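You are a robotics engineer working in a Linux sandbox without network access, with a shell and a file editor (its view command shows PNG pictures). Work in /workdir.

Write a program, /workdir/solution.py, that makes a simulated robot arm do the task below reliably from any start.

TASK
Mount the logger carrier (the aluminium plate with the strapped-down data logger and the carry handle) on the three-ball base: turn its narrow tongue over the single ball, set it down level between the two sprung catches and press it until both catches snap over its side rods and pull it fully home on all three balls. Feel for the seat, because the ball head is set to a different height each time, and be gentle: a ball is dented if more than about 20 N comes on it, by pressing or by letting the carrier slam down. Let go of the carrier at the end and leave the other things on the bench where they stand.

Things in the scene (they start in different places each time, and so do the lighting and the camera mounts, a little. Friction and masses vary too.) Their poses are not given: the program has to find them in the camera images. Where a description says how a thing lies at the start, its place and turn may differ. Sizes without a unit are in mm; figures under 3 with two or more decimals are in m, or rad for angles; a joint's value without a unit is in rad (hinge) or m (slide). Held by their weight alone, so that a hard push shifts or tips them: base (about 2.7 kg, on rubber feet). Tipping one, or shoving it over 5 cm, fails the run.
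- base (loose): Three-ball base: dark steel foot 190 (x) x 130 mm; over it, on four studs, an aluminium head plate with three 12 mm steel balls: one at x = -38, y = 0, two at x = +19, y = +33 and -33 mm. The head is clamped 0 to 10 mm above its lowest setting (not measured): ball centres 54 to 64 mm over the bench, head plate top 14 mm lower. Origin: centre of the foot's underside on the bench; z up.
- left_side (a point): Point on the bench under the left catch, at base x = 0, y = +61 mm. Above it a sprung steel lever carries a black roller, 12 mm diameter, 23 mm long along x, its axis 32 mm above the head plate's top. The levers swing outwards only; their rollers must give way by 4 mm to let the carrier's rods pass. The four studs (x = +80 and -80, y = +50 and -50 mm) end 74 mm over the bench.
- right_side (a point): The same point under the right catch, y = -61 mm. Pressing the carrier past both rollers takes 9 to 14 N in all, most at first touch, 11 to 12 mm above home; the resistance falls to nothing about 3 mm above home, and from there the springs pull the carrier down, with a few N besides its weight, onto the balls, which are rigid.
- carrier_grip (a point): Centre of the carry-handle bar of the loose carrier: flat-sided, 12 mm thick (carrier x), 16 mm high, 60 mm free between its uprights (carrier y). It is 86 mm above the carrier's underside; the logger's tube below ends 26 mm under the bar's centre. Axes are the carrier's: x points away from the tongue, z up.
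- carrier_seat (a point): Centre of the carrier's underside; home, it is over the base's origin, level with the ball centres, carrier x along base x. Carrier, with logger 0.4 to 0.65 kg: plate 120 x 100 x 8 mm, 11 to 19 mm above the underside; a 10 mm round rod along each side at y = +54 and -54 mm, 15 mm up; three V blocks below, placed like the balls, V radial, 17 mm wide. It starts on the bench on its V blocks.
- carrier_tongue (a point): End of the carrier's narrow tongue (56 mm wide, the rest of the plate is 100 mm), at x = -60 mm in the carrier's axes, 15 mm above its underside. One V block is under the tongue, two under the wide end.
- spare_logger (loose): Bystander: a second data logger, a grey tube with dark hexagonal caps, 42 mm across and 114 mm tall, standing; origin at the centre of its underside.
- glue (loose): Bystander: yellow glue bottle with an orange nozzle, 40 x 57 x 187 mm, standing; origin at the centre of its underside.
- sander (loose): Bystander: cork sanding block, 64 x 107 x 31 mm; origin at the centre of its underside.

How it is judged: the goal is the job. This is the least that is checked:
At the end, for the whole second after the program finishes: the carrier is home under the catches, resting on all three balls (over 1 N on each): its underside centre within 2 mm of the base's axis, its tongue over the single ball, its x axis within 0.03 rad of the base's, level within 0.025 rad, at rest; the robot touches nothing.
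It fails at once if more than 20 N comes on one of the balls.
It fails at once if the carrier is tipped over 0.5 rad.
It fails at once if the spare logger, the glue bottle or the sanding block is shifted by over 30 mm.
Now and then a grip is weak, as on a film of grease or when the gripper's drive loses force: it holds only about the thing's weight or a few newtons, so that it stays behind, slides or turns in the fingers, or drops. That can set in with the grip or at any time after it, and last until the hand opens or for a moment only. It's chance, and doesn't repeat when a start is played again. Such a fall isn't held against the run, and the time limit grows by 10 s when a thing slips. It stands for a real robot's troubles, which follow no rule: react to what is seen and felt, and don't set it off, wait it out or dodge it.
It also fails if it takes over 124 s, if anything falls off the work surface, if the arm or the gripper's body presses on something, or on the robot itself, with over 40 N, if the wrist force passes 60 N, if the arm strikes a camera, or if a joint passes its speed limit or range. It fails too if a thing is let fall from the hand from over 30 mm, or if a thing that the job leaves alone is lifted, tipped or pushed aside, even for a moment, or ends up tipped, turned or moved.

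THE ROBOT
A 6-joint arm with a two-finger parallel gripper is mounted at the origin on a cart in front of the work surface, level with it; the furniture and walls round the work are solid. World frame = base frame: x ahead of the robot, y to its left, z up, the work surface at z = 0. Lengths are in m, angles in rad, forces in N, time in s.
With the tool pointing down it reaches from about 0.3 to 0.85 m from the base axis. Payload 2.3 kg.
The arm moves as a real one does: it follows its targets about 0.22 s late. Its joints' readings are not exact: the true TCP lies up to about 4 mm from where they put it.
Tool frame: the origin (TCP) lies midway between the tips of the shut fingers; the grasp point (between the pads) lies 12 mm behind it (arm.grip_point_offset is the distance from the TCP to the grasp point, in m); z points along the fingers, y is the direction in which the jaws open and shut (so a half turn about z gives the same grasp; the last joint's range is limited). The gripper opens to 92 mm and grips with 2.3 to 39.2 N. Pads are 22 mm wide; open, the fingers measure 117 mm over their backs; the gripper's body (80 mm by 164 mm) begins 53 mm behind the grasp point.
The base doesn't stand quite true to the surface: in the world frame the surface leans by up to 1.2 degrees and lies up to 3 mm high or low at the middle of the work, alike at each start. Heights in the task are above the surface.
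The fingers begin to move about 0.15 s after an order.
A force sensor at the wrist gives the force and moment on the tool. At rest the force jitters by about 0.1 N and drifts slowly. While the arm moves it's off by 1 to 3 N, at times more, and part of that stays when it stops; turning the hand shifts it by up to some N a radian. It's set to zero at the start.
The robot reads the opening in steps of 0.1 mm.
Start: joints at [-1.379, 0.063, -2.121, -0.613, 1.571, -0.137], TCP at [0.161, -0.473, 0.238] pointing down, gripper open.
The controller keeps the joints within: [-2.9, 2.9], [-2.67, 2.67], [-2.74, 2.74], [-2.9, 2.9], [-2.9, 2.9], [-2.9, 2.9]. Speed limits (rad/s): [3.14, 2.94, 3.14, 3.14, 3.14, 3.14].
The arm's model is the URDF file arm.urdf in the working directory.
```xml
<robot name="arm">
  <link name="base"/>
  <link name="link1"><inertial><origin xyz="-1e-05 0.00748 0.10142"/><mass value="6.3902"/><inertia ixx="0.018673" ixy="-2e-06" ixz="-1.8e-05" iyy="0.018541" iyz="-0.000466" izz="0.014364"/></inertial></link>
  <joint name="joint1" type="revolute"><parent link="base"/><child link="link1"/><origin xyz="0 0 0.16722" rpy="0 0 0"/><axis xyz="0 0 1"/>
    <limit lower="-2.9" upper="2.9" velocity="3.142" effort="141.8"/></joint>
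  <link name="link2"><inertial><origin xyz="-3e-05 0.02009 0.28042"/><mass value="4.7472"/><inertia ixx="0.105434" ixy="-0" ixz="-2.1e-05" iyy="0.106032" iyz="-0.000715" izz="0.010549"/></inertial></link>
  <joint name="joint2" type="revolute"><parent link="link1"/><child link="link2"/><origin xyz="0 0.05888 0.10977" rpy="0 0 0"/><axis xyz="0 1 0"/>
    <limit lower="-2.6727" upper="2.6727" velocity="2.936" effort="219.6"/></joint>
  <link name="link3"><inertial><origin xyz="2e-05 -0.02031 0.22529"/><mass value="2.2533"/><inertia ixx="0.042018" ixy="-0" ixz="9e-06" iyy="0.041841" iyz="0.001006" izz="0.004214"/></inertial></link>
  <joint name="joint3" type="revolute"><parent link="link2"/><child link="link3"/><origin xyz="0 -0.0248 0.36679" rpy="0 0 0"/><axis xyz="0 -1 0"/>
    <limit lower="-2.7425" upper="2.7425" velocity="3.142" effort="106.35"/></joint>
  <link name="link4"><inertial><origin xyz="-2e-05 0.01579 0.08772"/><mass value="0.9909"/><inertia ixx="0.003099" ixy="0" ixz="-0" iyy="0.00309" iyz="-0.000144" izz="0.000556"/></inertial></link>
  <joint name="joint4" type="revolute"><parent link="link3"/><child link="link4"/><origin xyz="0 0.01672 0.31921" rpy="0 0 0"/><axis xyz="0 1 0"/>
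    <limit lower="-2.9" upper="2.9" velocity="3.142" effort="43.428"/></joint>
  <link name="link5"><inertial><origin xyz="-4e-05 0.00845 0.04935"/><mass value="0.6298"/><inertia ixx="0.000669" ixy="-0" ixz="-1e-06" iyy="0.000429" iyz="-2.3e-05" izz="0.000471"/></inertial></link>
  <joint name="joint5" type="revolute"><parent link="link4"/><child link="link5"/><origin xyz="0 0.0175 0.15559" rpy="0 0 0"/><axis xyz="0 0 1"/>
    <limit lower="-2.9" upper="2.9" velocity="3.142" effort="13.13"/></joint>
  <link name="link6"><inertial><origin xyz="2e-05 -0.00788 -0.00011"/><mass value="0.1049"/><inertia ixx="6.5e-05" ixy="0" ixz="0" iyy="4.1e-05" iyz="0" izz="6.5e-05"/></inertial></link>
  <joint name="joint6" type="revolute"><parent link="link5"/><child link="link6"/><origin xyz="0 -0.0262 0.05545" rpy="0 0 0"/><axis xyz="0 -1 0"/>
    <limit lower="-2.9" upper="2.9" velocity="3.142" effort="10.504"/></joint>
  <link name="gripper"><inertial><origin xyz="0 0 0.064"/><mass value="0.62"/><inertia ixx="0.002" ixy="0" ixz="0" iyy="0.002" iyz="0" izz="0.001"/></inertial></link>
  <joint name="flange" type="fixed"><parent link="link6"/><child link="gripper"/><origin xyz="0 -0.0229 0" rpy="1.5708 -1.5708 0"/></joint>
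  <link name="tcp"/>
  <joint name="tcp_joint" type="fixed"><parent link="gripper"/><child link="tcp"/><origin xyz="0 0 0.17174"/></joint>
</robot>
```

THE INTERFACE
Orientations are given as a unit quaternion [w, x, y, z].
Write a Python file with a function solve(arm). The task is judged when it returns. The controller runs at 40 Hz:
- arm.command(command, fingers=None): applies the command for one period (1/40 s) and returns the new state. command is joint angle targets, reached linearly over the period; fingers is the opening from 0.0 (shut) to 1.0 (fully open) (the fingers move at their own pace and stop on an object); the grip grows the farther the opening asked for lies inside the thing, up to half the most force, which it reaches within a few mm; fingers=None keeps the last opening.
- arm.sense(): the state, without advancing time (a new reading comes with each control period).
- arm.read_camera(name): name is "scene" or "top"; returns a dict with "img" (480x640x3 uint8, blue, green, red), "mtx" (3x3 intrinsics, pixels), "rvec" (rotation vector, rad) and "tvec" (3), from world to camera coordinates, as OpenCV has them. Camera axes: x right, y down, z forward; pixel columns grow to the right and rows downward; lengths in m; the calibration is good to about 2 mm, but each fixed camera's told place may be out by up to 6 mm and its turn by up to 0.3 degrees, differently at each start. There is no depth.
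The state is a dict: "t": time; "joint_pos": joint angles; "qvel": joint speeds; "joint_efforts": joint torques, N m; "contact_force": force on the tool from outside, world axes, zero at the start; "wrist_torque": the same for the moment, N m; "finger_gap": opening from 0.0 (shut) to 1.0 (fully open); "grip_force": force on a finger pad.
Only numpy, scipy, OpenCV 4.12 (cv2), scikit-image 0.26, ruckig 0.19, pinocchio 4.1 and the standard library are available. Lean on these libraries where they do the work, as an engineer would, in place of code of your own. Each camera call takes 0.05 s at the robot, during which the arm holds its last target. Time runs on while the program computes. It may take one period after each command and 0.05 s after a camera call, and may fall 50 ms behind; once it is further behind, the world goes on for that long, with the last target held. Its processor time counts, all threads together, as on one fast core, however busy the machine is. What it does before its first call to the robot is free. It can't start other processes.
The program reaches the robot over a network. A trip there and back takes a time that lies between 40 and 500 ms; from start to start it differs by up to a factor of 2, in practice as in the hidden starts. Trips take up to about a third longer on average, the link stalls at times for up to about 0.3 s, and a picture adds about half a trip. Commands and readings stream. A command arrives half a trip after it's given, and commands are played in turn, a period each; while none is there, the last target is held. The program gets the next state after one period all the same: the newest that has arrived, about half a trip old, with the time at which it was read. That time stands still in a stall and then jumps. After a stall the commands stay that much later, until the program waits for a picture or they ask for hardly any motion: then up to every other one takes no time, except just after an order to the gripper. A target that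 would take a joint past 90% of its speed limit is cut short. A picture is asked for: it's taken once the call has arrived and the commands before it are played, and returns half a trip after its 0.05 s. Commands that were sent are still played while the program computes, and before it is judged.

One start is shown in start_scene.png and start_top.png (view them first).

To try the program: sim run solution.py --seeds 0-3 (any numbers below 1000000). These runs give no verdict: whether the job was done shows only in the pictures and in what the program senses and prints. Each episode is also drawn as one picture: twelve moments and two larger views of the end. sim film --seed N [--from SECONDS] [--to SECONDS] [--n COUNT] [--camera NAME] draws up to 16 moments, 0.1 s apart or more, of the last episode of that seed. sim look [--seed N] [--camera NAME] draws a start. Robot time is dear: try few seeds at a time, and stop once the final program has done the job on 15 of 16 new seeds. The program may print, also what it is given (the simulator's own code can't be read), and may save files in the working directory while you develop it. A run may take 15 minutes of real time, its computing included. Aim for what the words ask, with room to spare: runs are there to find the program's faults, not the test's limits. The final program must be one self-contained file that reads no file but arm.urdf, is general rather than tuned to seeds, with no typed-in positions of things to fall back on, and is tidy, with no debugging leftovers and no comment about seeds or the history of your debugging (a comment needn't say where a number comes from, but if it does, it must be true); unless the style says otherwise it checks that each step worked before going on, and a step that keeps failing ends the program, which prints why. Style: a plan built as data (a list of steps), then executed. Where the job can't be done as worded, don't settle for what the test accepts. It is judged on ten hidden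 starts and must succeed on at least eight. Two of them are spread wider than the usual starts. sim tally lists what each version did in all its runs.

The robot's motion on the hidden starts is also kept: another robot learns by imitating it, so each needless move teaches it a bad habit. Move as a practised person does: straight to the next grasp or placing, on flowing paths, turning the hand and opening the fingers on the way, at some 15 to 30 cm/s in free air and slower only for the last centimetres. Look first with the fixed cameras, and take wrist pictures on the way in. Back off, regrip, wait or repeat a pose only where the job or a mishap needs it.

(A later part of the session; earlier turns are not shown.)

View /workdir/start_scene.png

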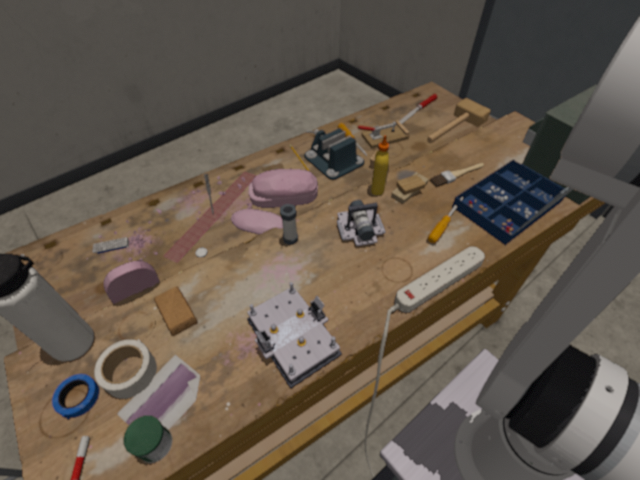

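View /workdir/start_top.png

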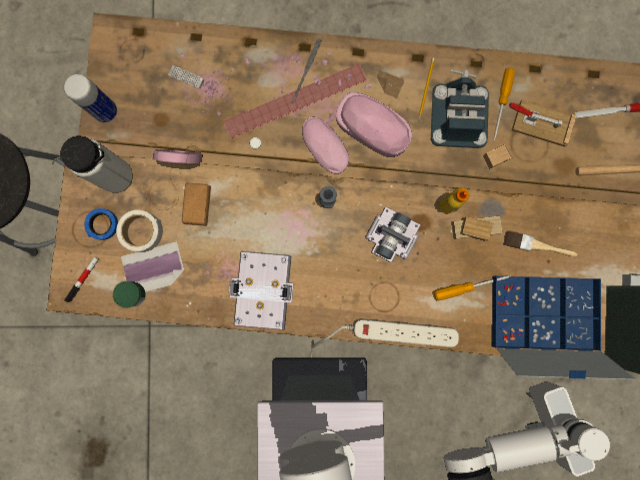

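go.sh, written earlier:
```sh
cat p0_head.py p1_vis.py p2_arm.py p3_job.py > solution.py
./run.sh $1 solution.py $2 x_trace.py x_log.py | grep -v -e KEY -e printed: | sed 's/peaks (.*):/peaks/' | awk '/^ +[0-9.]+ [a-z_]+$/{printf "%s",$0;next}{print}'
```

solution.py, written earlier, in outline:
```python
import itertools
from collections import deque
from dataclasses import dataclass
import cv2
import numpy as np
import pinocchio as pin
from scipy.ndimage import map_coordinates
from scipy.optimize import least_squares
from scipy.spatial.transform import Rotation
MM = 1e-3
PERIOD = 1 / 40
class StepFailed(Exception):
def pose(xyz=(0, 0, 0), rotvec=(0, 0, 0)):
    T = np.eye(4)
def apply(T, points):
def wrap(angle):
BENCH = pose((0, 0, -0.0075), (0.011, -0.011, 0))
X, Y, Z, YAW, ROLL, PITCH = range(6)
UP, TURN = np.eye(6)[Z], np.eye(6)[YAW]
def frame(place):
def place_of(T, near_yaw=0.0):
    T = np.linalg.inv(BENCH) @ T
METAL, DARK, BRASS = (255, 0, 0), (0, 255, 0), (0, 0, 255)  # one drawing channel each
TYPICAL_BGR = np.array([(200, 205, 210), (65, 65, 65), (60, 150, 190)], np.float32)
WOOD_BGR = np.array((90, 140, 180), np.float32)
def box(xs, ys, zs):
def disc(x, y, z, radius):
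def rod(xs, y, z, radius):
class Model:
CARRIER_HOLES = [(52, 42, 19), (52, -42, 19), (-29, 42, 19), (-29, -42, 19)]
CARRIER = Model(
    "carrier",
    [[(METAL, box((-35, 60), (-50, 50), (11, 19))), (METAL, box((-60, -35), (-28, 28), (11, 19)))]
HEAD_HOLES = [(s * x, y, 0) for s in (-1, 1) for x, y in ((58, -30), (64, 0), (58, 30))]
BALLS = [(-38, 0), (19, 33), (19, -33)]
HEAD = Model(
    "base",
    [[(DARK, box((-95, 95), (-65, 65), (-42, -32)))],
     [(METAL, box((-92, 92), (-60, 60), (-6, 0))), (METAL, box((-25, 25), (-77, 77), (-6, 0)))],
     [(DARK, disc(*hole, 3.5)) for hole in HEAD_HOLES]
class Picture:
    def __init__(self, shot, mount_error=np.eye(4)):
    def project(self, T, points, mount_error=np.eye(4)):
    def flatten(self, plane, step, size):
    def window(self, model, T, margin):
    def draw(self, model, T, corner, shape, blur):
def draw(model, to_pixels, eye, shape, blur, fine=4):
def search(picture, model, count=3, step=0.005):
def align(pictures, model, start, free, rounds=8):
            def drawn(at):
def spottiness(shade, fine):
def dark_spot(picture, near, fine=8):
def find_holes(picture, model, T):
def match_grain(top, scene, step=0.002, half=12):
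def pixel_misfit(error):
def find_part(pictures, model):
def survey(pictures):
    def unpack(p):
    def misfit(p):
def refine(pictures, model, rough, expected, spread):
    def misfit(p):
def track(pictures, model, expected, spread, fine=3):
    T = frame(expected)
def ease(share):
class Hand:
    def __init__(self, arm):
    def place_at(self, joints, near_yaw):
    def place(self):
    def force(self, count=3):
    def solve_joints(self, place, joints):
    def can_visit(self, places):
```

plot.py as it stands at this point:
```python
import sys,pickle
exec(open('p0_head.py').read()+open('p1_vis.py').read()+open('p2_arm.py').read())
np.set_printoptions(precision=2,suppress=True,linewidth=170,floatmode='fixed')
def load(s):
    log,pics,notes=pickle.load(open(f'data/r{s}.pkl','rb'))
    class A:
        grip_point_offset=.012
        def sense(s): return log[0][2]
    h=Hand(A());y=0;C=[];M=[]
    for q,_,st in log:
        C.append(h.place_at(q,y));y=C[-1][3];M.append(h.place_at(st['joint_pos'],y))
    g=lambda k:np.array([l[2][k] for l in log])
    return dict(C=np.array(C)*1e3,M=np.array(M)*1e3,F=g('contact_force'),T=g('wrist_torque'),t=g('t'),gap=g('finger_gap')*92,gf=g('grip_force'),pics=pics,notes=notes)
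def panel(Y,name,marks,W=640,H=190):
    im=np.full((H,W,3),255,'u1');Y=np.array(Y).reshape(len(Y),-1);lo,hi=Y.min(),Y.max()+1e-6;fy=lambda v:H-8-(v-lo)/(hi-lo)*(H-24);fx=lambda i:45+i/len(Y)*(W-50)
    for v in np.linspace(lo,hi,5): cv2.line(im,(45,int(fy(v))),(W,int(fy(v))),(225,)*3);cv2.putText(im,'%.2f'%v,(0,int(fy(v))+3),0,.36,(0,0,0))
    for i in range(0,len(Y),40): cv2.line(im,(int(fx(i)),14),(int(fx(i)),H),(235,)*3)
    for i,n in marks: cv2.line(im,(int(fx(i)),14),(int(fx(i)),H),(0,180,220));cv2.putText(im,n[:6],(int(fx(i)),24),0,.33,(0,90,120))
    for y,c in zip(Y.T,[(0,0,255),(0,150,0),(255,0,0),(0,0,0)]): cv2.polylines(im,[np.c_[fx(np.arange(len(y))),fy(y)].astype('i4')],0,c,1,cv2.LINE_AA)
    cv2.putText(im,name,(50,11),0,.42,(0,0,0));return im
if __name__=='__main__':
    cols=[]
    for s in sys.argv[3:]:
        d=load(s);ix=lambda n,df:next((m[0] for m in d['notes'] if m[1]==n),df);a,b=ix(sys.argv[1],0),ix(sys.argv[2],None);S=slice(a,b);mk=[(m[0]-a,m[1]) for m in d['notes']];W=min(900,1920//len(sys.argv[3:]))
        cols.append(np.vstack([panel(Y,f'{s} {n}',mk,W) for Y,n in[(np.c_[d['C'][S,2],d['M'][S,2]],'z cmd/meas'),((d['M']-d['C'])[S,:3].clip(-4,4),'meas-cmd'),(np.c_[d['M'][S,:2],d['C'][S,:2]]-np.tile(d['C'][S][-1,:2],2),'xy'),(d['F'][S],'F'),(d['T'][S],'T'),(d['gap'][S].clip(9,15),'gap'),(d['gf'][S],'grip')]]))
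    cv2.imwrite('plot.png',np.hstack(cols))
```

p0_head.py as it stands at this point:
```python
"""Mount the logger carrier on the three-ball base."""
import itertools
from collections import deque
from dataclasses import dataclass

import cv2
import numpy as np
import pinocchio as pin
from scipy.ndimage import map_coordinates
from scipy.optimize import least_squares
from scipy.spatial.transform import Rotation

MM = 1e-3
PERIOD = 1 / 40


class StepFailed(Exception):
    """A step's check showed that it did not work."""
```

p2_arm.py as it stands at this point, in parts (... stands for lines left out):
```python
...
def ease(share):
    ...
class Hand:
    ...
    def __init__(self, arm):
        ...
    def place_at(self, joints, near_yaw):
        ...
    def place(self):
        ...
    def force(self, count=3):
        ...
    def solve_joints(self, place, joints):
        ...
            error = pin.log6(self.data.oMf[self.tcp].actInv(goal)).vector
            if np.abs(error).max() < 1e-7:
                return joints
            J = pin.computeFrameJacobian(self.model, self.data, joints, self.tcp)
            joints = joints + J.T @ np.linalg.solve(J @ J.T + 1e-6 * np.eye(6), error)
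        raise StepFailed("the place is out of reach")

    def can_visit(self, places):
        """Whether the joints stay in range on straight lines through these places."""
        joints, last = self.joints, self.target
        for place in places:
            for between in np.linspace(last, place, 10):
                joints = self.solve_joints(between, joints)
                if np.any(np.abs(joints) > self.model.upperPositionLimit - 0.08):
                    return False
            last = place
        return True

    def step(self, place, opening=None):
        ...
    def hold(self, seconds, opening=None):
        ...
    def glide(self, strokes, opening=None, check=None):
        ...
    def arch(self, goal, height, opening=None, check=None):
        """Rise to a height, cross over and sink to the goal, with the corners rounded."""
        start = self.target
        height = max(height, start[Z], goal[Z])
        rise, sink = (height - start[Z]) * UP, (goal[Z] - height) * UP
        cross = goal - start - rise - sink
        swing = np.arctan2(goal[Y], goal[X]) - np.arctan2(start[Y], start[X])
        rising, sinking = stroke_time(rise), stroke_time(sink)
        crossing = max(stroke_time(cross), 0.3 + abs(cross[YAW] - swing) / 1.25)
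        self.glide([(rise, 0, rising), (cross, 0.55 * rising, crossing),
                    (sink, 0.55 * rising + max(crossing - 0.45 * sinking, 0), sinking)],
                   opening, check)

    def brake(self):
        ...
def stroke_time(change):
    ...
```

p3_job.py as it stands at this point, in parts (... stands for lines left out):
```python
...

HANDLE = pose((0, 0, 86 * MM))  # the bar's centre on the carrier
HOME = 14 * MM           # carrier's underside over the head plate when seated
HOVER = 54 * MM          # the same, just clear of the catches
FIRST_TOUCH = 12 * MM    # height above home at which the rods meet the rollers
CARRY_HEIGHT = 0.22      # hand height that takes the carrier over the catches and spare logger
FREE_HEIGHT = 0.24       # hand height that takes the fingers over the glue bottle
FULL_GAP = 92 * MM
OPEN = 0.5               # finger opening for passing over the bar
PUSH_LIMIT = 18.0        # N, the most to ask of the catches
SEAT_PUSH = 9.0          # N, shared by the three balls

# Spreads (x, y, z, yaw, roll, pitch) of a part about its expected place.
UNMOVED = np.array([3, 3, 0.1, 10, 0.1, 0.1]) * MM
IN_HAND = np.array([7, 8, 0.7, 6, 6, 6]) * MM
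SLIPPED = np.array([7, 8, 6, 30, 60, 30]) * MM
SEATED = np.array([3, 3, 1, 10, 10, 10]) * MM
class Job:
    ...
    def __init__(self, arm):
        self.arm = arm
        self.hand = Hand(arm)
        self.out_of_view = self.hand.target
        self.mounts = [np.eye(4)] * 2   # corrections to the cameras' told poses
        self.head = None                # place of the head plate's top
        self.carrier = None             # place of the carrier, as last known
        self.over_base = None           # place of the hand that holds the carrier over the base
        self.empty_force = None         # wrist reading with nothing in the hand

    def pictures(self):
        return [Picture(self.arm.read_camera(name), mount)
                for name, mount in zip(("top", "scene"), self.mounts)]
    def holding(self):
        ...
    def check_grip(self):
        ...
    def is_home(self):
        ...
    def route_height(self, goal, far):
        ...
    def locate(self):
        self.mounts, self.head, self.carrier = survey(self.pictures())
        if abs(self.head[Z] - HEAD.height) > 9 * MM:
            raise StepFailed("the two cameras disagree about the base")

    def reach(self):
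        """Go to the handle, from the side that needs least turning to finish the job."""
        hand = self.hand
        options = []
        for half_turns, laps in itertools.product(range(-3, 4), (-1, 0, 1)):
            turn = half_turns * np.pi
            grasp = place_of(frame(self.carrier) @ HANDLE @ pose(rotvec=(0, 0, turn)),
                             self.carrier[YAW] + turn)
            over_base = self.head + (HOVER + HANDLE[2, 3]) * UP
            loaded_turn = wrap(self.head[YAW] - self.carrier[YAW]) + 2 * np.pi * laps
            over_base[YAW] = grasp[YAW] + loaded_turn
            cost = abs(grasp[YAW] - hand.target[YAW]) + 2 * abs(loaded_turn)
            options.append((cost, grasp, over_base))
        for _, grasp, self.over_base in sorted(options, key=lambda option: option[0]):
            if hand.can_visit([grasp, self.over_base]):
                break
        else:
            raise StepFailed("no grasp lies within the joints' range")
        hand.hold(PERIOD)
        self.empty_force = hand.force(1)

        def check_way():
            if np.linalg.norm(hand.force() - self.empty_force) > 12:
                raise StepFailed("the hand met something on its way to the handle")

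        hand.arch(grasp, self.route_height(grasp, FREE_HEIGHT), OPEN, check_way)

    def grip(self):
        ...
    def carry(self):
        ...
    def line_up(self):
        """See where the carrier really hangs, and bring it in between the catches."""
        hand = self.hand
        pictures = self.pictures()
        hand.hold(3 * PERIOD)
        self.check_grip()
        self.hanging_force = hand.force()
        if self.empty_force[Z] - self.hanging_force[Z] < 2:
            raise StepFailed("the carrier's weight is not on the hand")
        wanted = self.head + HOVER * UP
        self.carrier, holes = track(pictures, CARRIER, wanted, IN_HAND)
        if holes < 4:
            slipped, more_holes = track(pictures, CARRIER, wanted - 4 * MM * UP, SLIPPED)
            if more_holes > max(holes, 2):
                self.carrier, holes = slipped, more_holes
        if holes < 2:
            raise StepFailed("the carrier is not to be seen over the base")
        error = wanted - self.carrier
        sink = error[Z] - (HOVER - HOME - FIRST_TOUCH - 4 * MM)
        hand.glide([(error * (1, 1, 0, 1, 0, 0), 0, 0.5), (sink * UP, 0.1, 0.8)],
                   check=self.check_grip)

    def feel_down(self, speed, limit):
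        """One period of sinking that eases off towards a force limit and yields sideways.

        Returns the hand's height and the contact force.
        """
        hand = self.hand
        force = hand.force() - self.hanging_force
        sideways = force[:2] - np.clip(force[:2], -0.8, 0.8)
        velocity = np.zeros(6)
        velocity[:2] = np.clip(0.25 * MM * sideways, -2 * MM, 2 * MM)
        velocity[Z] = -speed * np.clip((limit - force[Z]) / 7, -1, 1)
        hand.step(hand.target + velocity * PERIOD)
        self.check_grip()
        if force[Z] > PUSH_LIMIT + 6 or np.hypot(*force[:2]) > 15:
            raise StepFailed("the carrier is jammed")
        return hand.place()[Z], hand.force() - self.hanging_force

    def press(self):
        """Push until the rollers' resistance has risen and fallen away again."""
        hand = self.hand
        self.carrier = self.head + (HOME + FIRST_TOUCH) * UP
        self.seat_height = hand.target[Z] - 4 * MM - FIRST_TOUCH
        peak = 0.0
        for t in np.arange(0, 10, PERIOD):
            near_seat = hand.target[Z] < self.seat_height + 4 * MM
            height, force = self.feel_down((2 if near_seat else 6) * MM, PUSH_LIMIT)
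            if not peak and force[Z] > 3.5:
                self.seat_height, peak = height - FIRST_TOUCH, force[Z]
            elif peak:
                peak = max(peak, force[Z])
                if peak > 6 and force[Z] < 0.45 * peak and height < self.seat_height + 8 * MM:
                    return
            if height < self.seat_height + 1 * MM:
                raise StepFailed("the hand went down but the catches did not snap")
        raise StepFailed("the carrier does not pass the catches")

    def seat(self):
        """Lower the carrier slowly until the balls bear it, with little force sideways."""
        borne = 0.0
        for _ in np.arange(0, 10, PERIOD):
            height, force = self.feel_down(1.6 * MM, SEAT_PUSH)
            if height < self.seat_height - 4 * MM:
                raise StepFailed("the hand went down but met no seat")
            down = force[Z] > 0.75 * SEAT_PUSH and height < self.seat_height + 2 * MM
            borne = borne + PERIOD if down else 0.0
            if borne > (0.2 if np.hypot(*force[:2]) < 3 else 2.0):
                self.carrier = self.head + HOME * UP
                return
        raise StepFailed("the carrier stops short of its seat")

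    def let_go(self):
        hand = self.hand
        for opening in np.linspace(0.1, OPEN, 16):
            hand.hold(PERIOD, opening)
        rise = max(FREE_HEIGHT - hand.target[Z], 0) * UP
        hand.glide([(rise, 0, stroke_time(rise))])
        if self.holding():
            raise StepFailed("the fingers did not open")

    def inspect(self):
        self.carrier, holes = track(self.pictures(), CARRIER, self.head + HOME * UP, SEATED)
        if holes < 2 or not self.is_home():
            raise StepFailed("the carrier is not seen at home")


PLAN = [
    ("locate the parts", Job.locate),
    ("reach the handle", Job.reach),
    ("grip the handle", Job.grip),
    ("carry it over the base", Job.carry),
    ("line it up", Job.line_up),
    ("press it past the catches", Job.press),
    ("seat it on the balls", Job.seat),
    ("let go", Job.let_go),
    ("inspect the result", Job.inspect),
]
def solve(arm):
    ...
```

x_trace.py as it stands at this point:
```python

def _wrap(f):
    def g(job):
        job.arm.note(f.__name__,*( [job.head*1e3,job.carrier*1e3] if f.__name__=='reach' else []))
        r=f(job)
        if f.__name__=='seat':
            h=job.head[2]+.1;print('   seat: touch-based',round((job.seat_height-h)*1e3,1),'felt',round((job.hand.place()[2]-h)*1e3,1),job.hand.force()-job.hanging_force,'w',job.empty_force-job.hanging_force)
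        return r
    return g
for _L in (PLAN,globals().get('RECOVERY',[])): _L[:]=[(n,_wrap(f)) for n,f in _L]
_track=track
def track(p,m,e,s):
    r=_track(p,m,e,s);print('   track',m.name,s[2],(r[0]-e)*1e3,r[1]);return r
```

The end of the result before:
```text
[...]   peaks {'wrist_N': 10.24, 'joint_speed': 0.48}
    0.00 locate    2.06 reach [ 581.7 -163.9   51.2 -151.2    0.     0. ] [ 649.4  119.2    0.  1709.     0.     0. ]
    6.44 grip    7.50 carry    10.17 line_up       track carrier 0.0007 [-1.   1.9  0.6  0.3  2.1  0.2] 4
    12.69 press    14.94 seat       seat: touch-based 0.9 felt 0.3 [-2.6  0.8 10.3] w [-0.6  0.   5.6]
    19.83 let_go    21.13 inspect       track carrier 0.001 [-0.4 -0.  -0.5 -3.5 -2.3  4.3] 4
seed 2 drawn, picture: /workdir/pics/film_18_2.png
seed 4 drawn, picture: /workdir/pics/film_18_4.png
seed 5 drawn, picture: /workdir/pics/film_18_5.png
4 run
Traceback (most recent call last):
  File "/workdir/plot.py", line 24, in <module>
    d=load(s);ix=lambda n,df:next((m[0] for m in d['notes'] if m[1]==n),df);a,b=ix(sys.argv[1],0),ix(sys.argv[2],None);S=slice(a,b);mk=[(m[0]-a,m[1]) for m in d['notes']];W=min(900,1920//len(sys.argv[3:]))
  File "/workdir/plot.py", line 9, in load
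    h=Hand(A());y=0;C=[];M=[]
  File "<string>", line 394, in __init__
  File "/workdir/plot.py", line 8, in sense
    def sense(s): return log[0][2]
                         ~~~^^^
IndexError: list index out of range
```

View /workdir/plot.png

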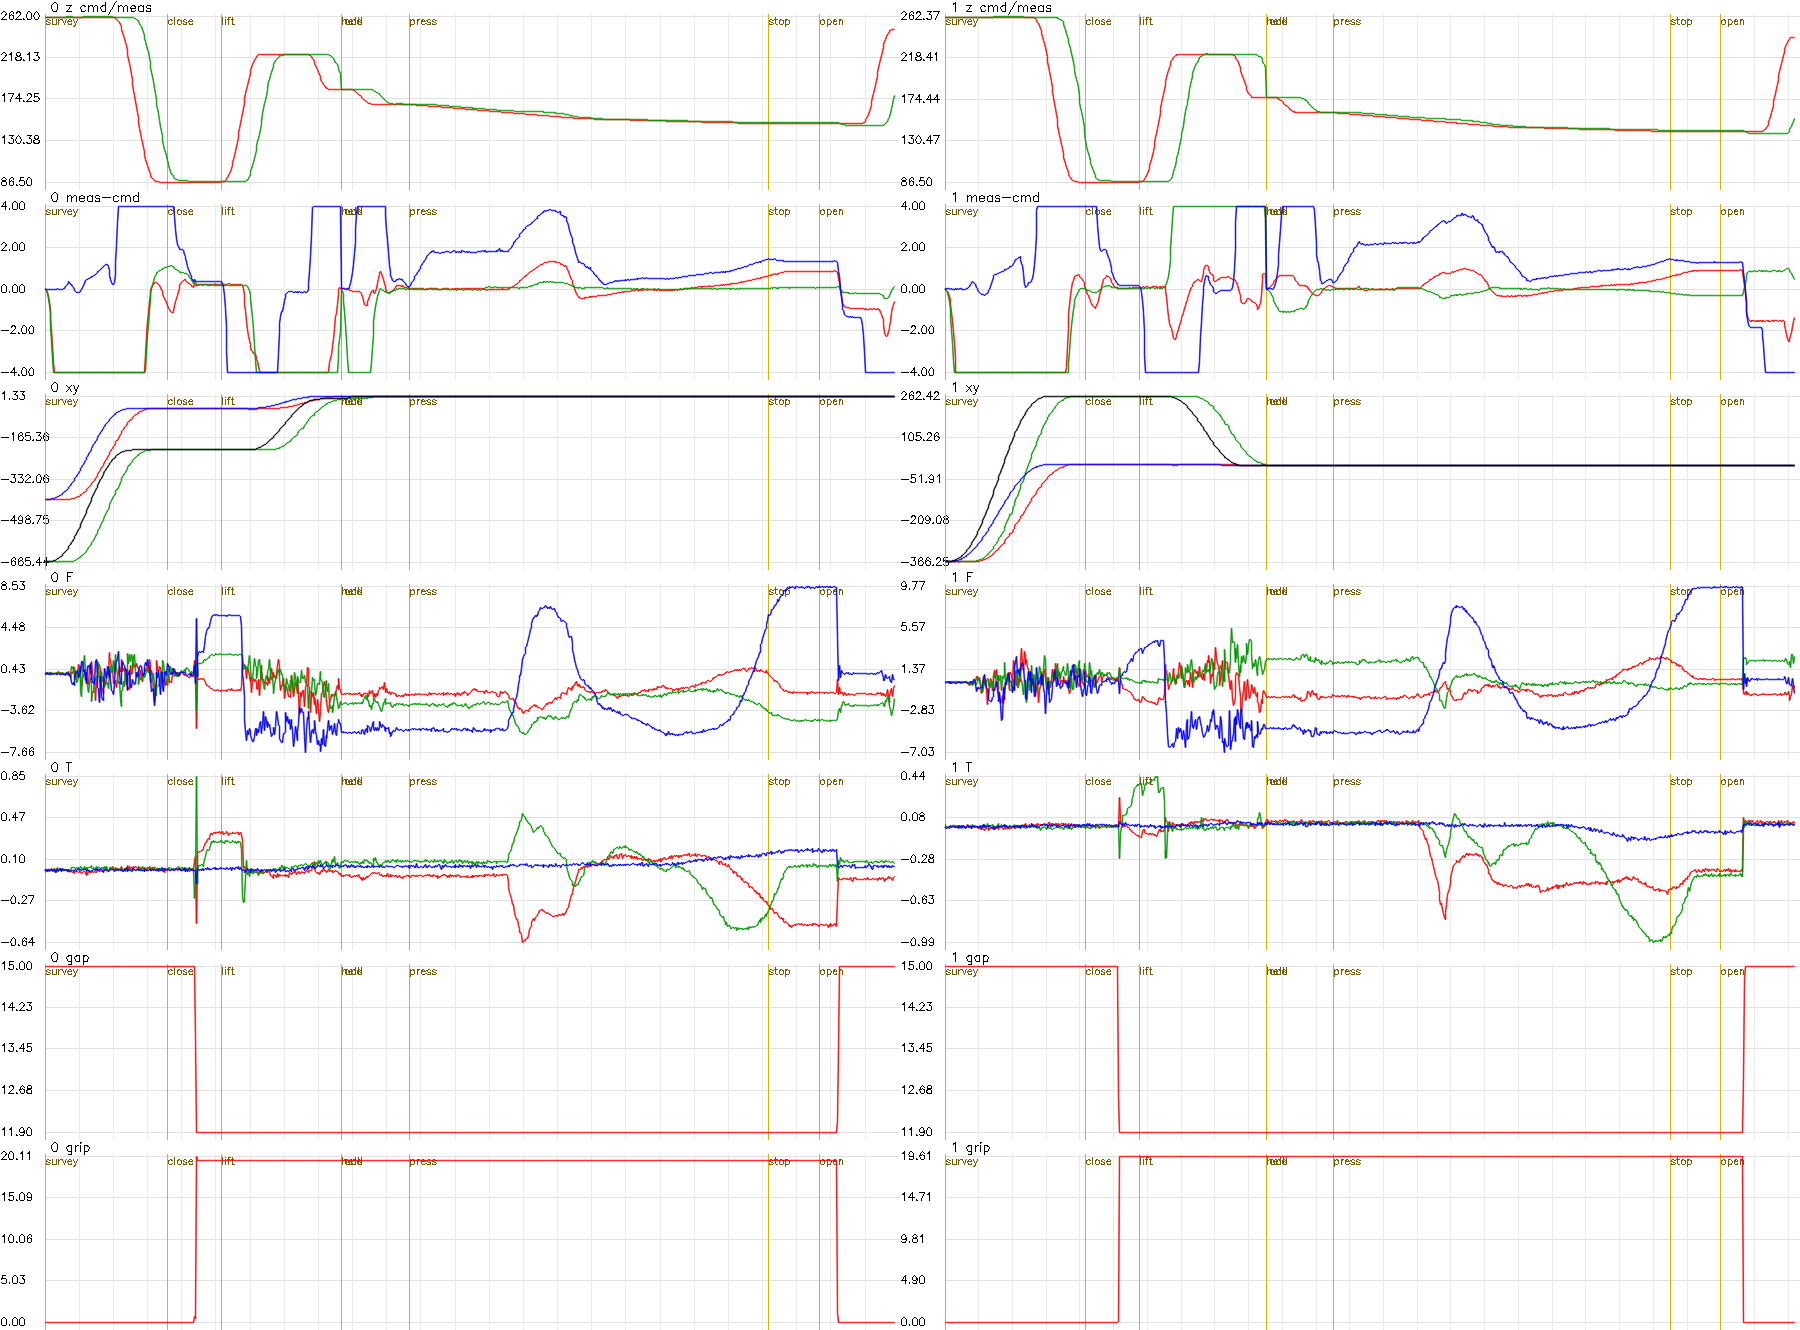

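```bash
cd /workdir; python3 plot.py press b 2 4 5; python3 - <<'E'
from solution import *
np.set_printoptions(precision=2,suppress=True)
class A:
    grip_point_offset=.012
    def sense(s): return dict(joint_pos=np.array([-1.379, 0.063, -2.121, -0.613, 1.571, -0.137]))
h=Hand(A())
for z in(.26,.18,.086):
    q=h.joints
    for r in(.5,.45,.42,.4,.38,.35,.32,.3,.4,.5,.6,.7,.75,.8):
        q=h.solve_joints(np.array([.33*r,-.944*r,z,-2.8,0,0]),q);print(z,r,q)
E
```

View /workdir/plot.png

```text
0.26 0.5 [-1.38  0.07 -2.11 -0.6   1.58 -0.15]
0.26 0.45 [-1.4  -0.07 -2.25 -0.6   1.58 -0.17]
0.26 0.42 [-1.41 -0.16 -2.32 -0.59  1.58 -0.18]
0.26 0.4 [-1.42 -0.22 -2.37 -0.57  1.58 -0.19]
0.26 0.38 [-1.43 -0.29 -2.42 -0.54  1.58 -0.2 ]
0.26 0.35 [-1.45 -0.41 -2.48 -0.49  1.58 -0.22]
0.26 0.32 [-1.47 -0.53 -2.53 -0.42  1.58 -0.24]
0.26 0.3 [-1.48 -0.62 -2.56 -0.35  1.58 -0.25]
0.26 0.4 [-1.42 -0.22 -2.37 -0.57  1.58 -0.19]
0.26 0.5 [-1.38  0.07 -2.11 -0.6   1.58 -0.15]
0.26 0.6 [-1.36  0.32 -1.8  -0.54  1.58 -0.13]
0.26 0.7 [-1.34  0.57 -1.42 -0.41  1.58 -0.11]
0.26 0.75 [-1.33  0.7  -1.19 -0.31  1.58 -0.1 ]
0.26 0.8 [-1.33  0.85 -0.91 -0.18  1.58 -0.1 ]
0.18 0.5 [-1.38  0.25 -2.23 -0.9   1.58 -0.15]
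0.18 0.45 [-1.4   0.14 -2.38 -0.94  1.58 -0.17]
0.18 0.42 [-1.41  0.07 -2.47 -0.96  1.58 -0.18]
0.18 0.4 [-1.42  0.01 -2.53 -0.96  1.58 -0.19]
0.18 0.38 [-1.43 -0.04 -2.58 -0.96  1.58 -0.2 ]
0.18 0.35 [-1.44 -0.14 -2.66 -0.94  1.58 -0.22]
0.18 0.32 [-1.46 -0.26 -2.73 -0.89  1.58 -0.24]
0.18 0.3 [-1.48 -0.35 -2.77 -0.84  1.58 -0.25]
0.18 0.4 [-1.42  0.01 -2.53 -0.96  1.58 -0.19]
0.18 0.5 [-1.38  0.25 -2.23 -0.9   1.58 -0.15]
0.18 0.6 [-1.36  0.46 -1.9  -0.78  1.58 -0.13]
0.18 0.7 [-1.34  0.67 -1.52 -0.61  1.58 -0.11]
0.18 0.75 [-1.33  0.79 -1.3  -0.51  1.58 -0.1 ]
0.18 0.8 [-1.33  0.93 -1.03 -0.38  1.58 -0.1 ]
0.086 0.5 [-1.38  0.55 -2.29 -1.26  1.58 -0.15]
0.086 0.45 [-1.4   0.5  -2.45 -1.37  1.58 -0.17]
0.086 0.42 [-1.41  0.47 -2.55 -1.44  1.58 -0.18]
0.086 0.4 [-1.42  0.46 -2.61 -1.5   1.58 -0.19]
0.086 0.38 [-1.43  0.46 -2.68 -1.55  1.58 -0.2 ]
0.086 0.35 [-1.44  0.47 -2.77 -1.66  1.58 -0.21]
0.086 0.32 [-1.46  0.51 -2.87 -1.8   1.58 -0.23]
0.086 0.3 [-1.48  0.58 -2.94 -1.94  1.58 -0.25]
0.086 0.4 [-1.42  0.46 -2.61 -1.5   1.58 -0.19]
0.086 0.5 [-1.38  0.55 -2.29 -1.26  1.58 -0.15]
0.086 0.6 [-1.36  0.68 -1.95 -1.05  1.58 -0.13]
0.086 0.7 [-1.34  0.84 -1.56 -0.83  1.58 -0.11]
0.086 0.75 [-1.33  0.94 -1.34 -0.71  1.58 -0.1 ]
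0.086 0.8 [-1.32  1.06 -1.08 -0.56  1.58 -0.1 ]
```

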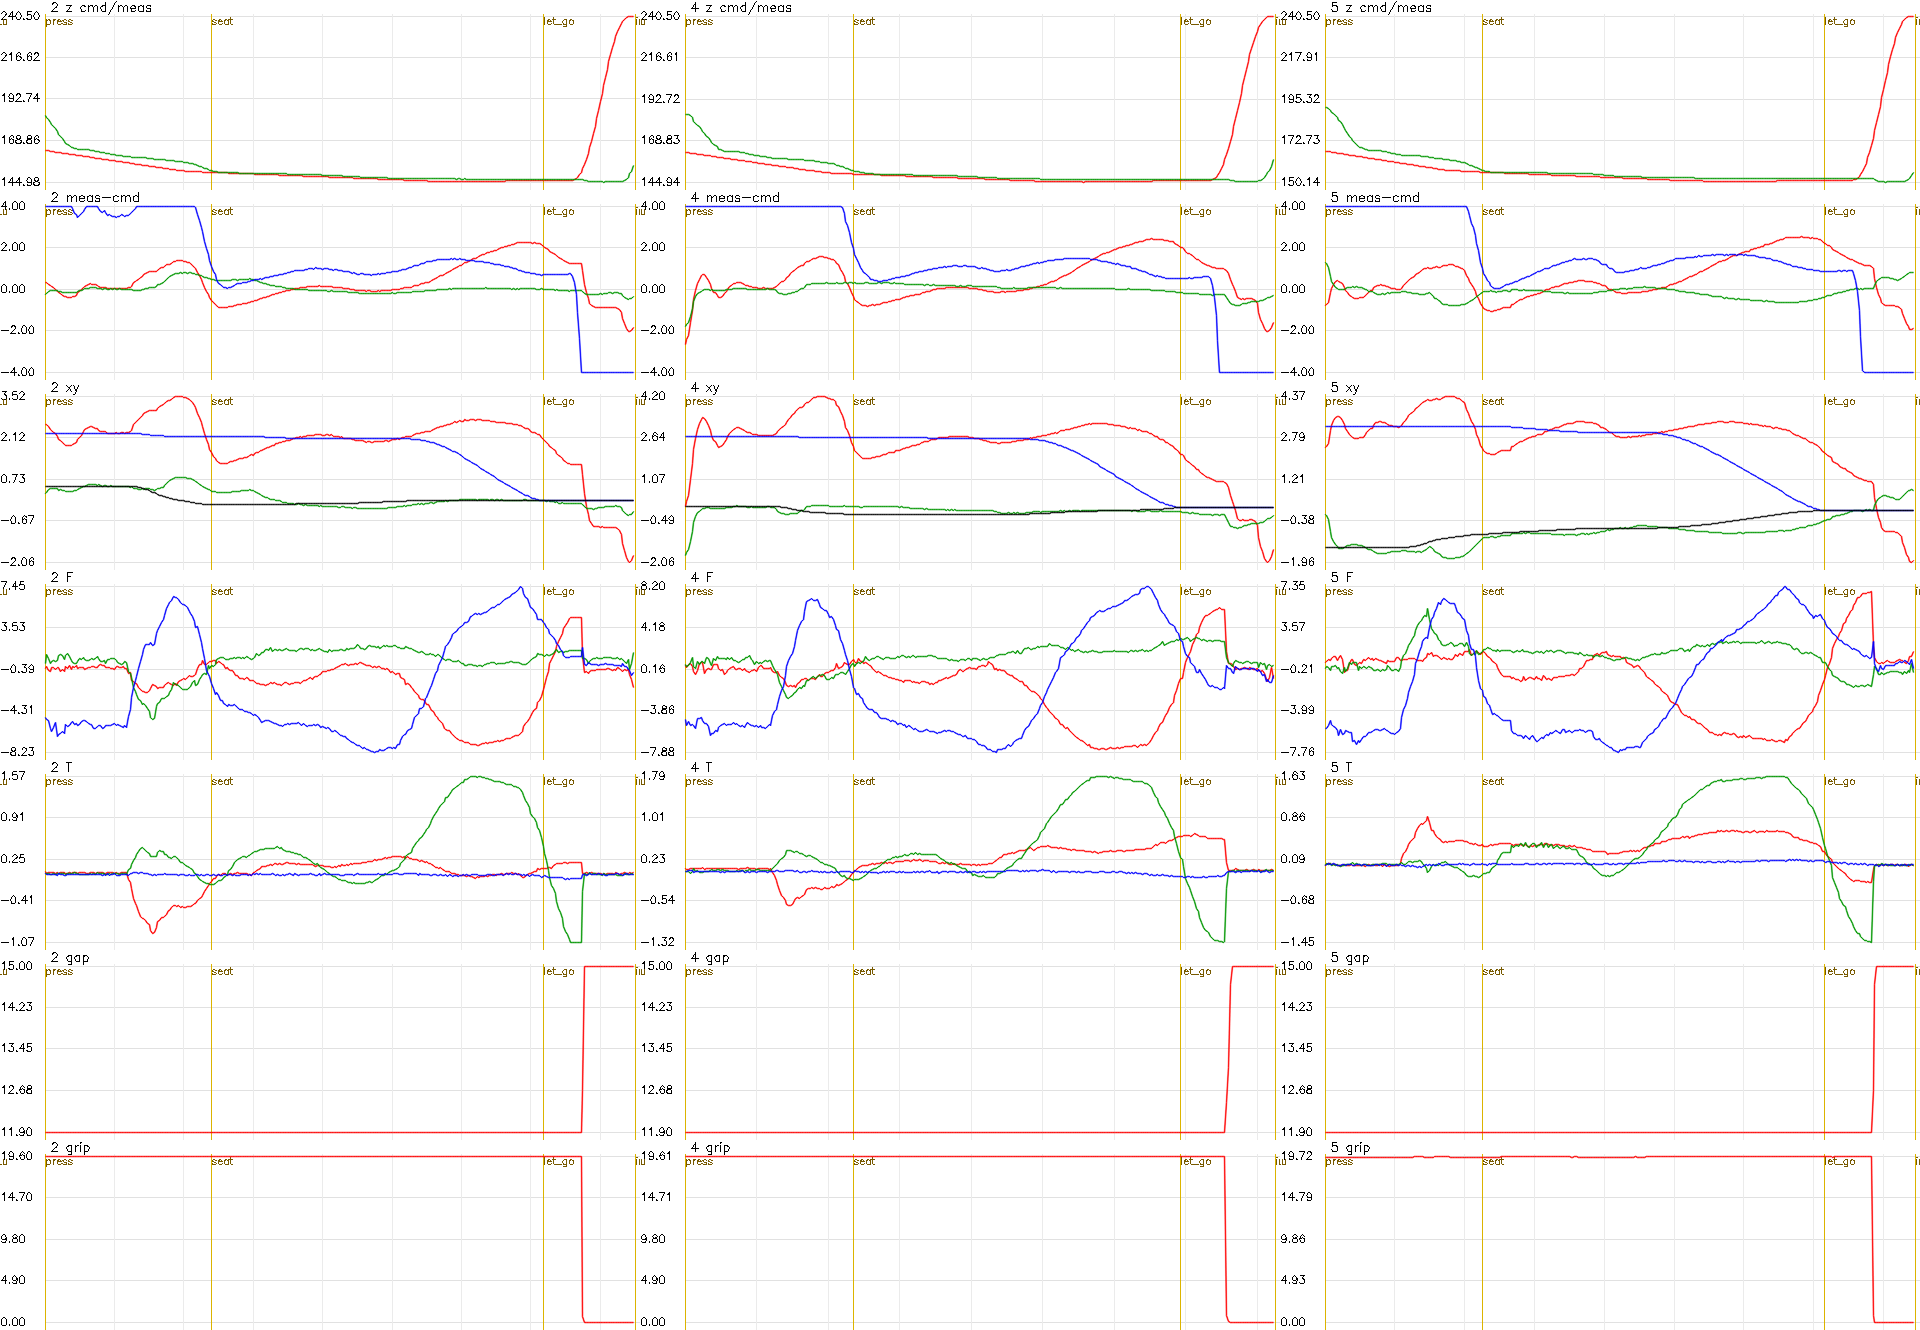

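```bash
cd /workdir; cat > ed.py <<'E'
def ed(f,*pairs):
    s=open(f).read()
    for a,b in pairs:
        assert a in s,a
        s=s.replace(a,b)
    open(f,'w').write(s)
E
python3 - <<'E'
from ed import ed
ed('p0_head.py',('did not work."""\n','did not work."""\n\n\nclass Misaligned(StepFailed):\n    """The step failed with the carrier still firmly in the hand."""\n'))
ed('p2_arm.py',('''def can_visit(self, places):
        """Whether the joints stay in range on straight lines through these places."""''','''def can_visit(self, places, height):
        """Whether the joints stay in range at these places and crossing over between them."""'''),
('''            for between in np.linspace(last, place, 10):
''','''            way = np.linspace(last, place, 10)
            way[:-1, Z] = height
            for between in way:
'''),('0.45 * sinking','0.62 * sinking'),('0.55 * rising','0.45 * rising'),('- 0.08)','- 0.04)'))
s=open('p1_vis.py').read()
s+='''def find_fallen(pictures):
    """Place of the carrier when it may lie anywhere, raised or aslant."""
    fits = []
    for place in search(pictures[0], CARRIER):
        for flip, height in itertools.product((0, np.pi), (0, 0.035, 0.07)):
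            start = place + flip * TURN + height * UP
            start, score = align(pictures[:1], CARRIER, start, (X, Y, YAW), rounds=4)
            if score > 0.15:
                fits.append(align(pictures, CARRIER, start, range(6), rounds=12))
    if not fits:
        raise StepFailed("the carrier is not to be seen")
    rough, _ = max(fits, key=lambda fit: fit[1])
    return refine(pictures, CARRIER, rough, rough, np.array([2, 2, 2, 30, 30, 30]) * MM)[0]


'''
open('p1_vis.py','w').write(s)
ed('p3_job.py',('self.over_base]):','self.over_base], FREE_HEIGHT):'),
('-0.8, 0.8)','-1.5, 1.5)'),('np.clip(0.25 * MM * sideways, -2 * MM, 2 * MM)','0.15 * MM * sideways'),
('''        error = wanted - self.carrier
''','''        error = wanted - self.carrier
        error[:2] -= ARM_GIVE * wanted[:2] / np.hypot(*wanted[:2])
'''),
('FULL_GAP =','ARM_GIVE = 0.6 * MM      # the seating force bends the arm outwards by about this much\nFULL_GAP ='),
('StepFailed("the carrier is jammed")','Misaligned("the carrier is jammed")'),('StepFailed("the carrier does not pass','Misaligned("the carrier does not pass'),('StepFailed("the carrier stops short','Misaligned("the carrier stops short'),('StepFailed("the carrier is not to be seen over','Misaligned("the carrier is not to be seen over'),
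('0.75 * SEAT_PUSH','0.65 * SEAT_PUSH'),('(0.2 if np.hypot(*force[:2]) < 3 else 2.0)','(0.1 if np.hypot(*force[:2]) < 0.5 * force[Z] else 2.0)'),('1.6 * MM, SEAT','1.8 * MM, SEAT'),
('''in the hand

''','''in the hand
        self.hanging_force = None       # wrist reading with the carrier hanging free
        self.seat_height = None         # hand height at which the carrier should be home

'''),
('np.linspace(0.1, OPEN, 16)','np.linspace(min(hand.state["finger_gap"], OPEN), OPEN, 14)'),
('''        hand.glide([(rise, 0, stroke_time(rise))])
        if self.holding():
            raise StepFailed("the fingers did not open")
''','''        hand.glide([(rise, 0, stroke_time(rise))])
'''),
('''        rise = max(FREE''','''        for _ in np.arange(0, 2, PERIOD):
            if not self.holding():
                break
            hand.hold(PERIOD)
        else:
            raise StepFailed("the fingers did not open")
        rise = max(FREE'''))
s=open('p3_job.py').read()
s=s[:s.index('\nPLAN = [')]+'''    def follow_base(self, pictures):
        """Take up any shift of the base that a mishap has caused."""
        head, holes = track(pictures, HEAD, self.head, UNMOVED)
        if holes >= 3:
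            self.head = head

    def lift_clear(self):
        change = self.over_base - self.hand.target
        rise = change[Z] * UP
        self.hand.glide([(rise, 0, 1.2), (change - rise, 0.7, 0.5)], check=self.check_grip)
        self.follow_base(self.pictures())

    def find_again(self):
        """Look where the carrier last was; failing that, clear the view and look everywhere."""
        pictures = self.pictures()
        carrier, holes = track(pictures, CARRIER, self.carrier, SLIPPED)
        if holes < 5:
            self.hand.arch(self.out_of_view, self.out_of_view[Z])
            pictures = self.pictures()
            carrier = find_fallen(pictures)
        if np.hypot(*carrier[ROLL:]) > 0.7:
            raise StepFailed("the carrier has fallen over")
        self.carrier = carrier
        self.follow_base(pictures)


# ---------------------------------------------------------------- the plan

MOUNT = [
    ("line the carrier up", Job.line_up),
    ("press it past the catches", Job.press),
    ("seat it on the balls", Job.seat),
    ("let go", Job.let_go),
    ("inspect the result", Job.inspect),
]
FETCH = [
    ("reach the handle", Job.reach),
    ("grip the handle", Job.grip),
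    ("carry it over the base", Job.carry),
]
PLAN = [("locate the parts", Job.locate)] + FETCH + MOUNT
REALIGN = [("lift clear of the catches", Job.lift_clear)] + MOUNT
REGRIP = [("let go", Job.let_go), ("find the carrier again", Job.find_again)] + FETCH + MOUNT
TRIES = 3
TIME_LIMIT = 112.0  # s, no new attempt begins after this


def solve(arm):
    cv2.setNumThreads(1)
    job = Job(arm)
    steps, failures = deque(PLAN), Counter()
    while steps and not job.mounted:
        name, action = steps.popleft()
        try:
            action(job)
        except StepFailed as failure:
            job.hand.brake()
            failures[name] += 1
            print(f"Could not {name}: {failure}.")
            if failures[name] == TRIES or arm.sense()["t"] > TIME_LIMIT:
                print("Giving up: out of tries or time.")
                return
            if job.carrier is None:
                steps = deque(PLAN)
            else:
                steps = deque(REALIGN if isinstance(failure, Misaligned) else REGRIP)
    print("The carrier is mounted.")
'''
open('p3_job.py','w').write(s)
ed('p3_job.py',('''        self.follow_base(pictures)

''','''        self.follow_base(pictures)
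        self.mounted = self.is_home()

'''),('''        if holes < 2 or not self.is_home():
''','''        self.mounted = holes >= 2 and self.is_home()
        if not self.mounted:
'''),('should be home\n','should be home\n        self.mounted = False            # seen at home, with the hand clear of it\n'),
('''        self.mounts, self.head, self.carrier = survey(self.pictures())
        if abs(self.head[Z] - HEAD.height) > 9 * MM:
            raise StepFailed("the two cameras disagree about the base")
''','''        mounts, head, carrier = survey(self.pictures())
        if abs(head[Z] - HEAD.height) > 9 * MM:
            raise StepFailed("the two cameras disagree about the base")
        self.mounts, self.head, self.carrier = mounts, head, carrier
'''))
ed('x_trace.py',("(PLAN,globals().get('RECOVERY',[]))","(PLAN,REALIGN,REGRIP)"))
E
cat > x_aim.py <<'E'

_tr0=track;_n=[0]
def track(p,m,e,s):
    r,n=_tr0(p,m,e,s)
    if e[2]>.085:
        d=np.array([3,-3,0,0,0,0])*MM*(1 if e[1]>0 else -1);r=r+d;print('   INJECT',d*1e3)
    return r,n
E
bash go.sh 3; bash go.sh 6-7 x_aim.py;  python3 plot.py press b 3 6 7
```

View /workdir/plot.png

```text
seed 3: stopped at 0.00 s: the program stopped with an error, or used up its computing time (0.0 s)
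  peaks {'wrist_N': 0.0, 'joint_speed': 0.0}
    Traceback (most recent call last):
      File "/workdir/trial.py", line 793, in solve
        try: _solve(r)
             ~~~~~~^^^
      File "/workdir/trial.py", line 748, in solve
        steps, failures = deque(PLAN), Counter()
                                       ^^^^^^^
    NameError: name 'Counter' is not defined
    
    During handling of the above exception, another exception occurred:
    
    Traceback (most recent call last):
      File "/workdir/trial.py", line 795, in solve
    IndexError: list index out of range
1 run
seed 6: stopped at 0.00 s: the program stopped with an error, or used up its computing time (0.0 s)
  peaks {'wrist_N': 0.0, 'joint_speed': 0.0}
    Traceback (most recent call last):
      File "/workdir/trial.py", line 800, in solve
        try: _solve(r)
             ~~~~~~^^^
      File "/workdir/trial.py", line 748, in solve
        steps, failures = deque(PLAN), Counter()
                                       ^^^^^^^
    NameError: name 'Counter' is not defined
    
    During handling of the above exception, another exception occurred:
    
    Traceback (most recent call last):
      File "/workdir/trial.py", line 802, in solve
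    IndexError: list index out of range
seed 7: stopped at 0.00 s: the program stopped with an error, or used up its computing time (0.0 s)
  peaks {'wrist_N': 0.0, 'joint_speed': 0.0}
    Traceback (most recent call last):
      File "/workdir/trial.py", line 800, in solve
        try: _solve(r)
             ~~~~~~^^^
      File "/workdir/trial.py", line 748, in solve
        steps, failures = deque(PLAN), Counter()
                                       ^^^^^^^
    NameError: name 'Counter' is not defined
    
    During handling of the above exception, another exception occurred:
    
    Traceback (most recent call last):
      File "/workdir/trial.py", line 802, in solve
    IndexError: list index out of range
2 run
Traceback (most recent call last):
  File "/workdir/plot.py", line 24, in <module>
    d=load(s);ix=lambda n,df:next((m[0] for m in d['notes'] if m[1]==n),df);a,b=ix(sys.argv[1],0),ix(sys.argv[2],None);S=slice(a,b);mk=[(m[0]-a,m[1]) for m in d['notes']];W=min(900,1920//len(sys.argv[3:]))
  File "/workdir/plot.py", line 9, in load
    h=Hand(A());y=0;C=[];M=[]
  File "<string>", line 413, in __init__
  File "/workdir/plot.py", line 8, in sense
    def sense(s): return log[0][2]
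                         ~~~^^^
IndexError: list index out of range
```

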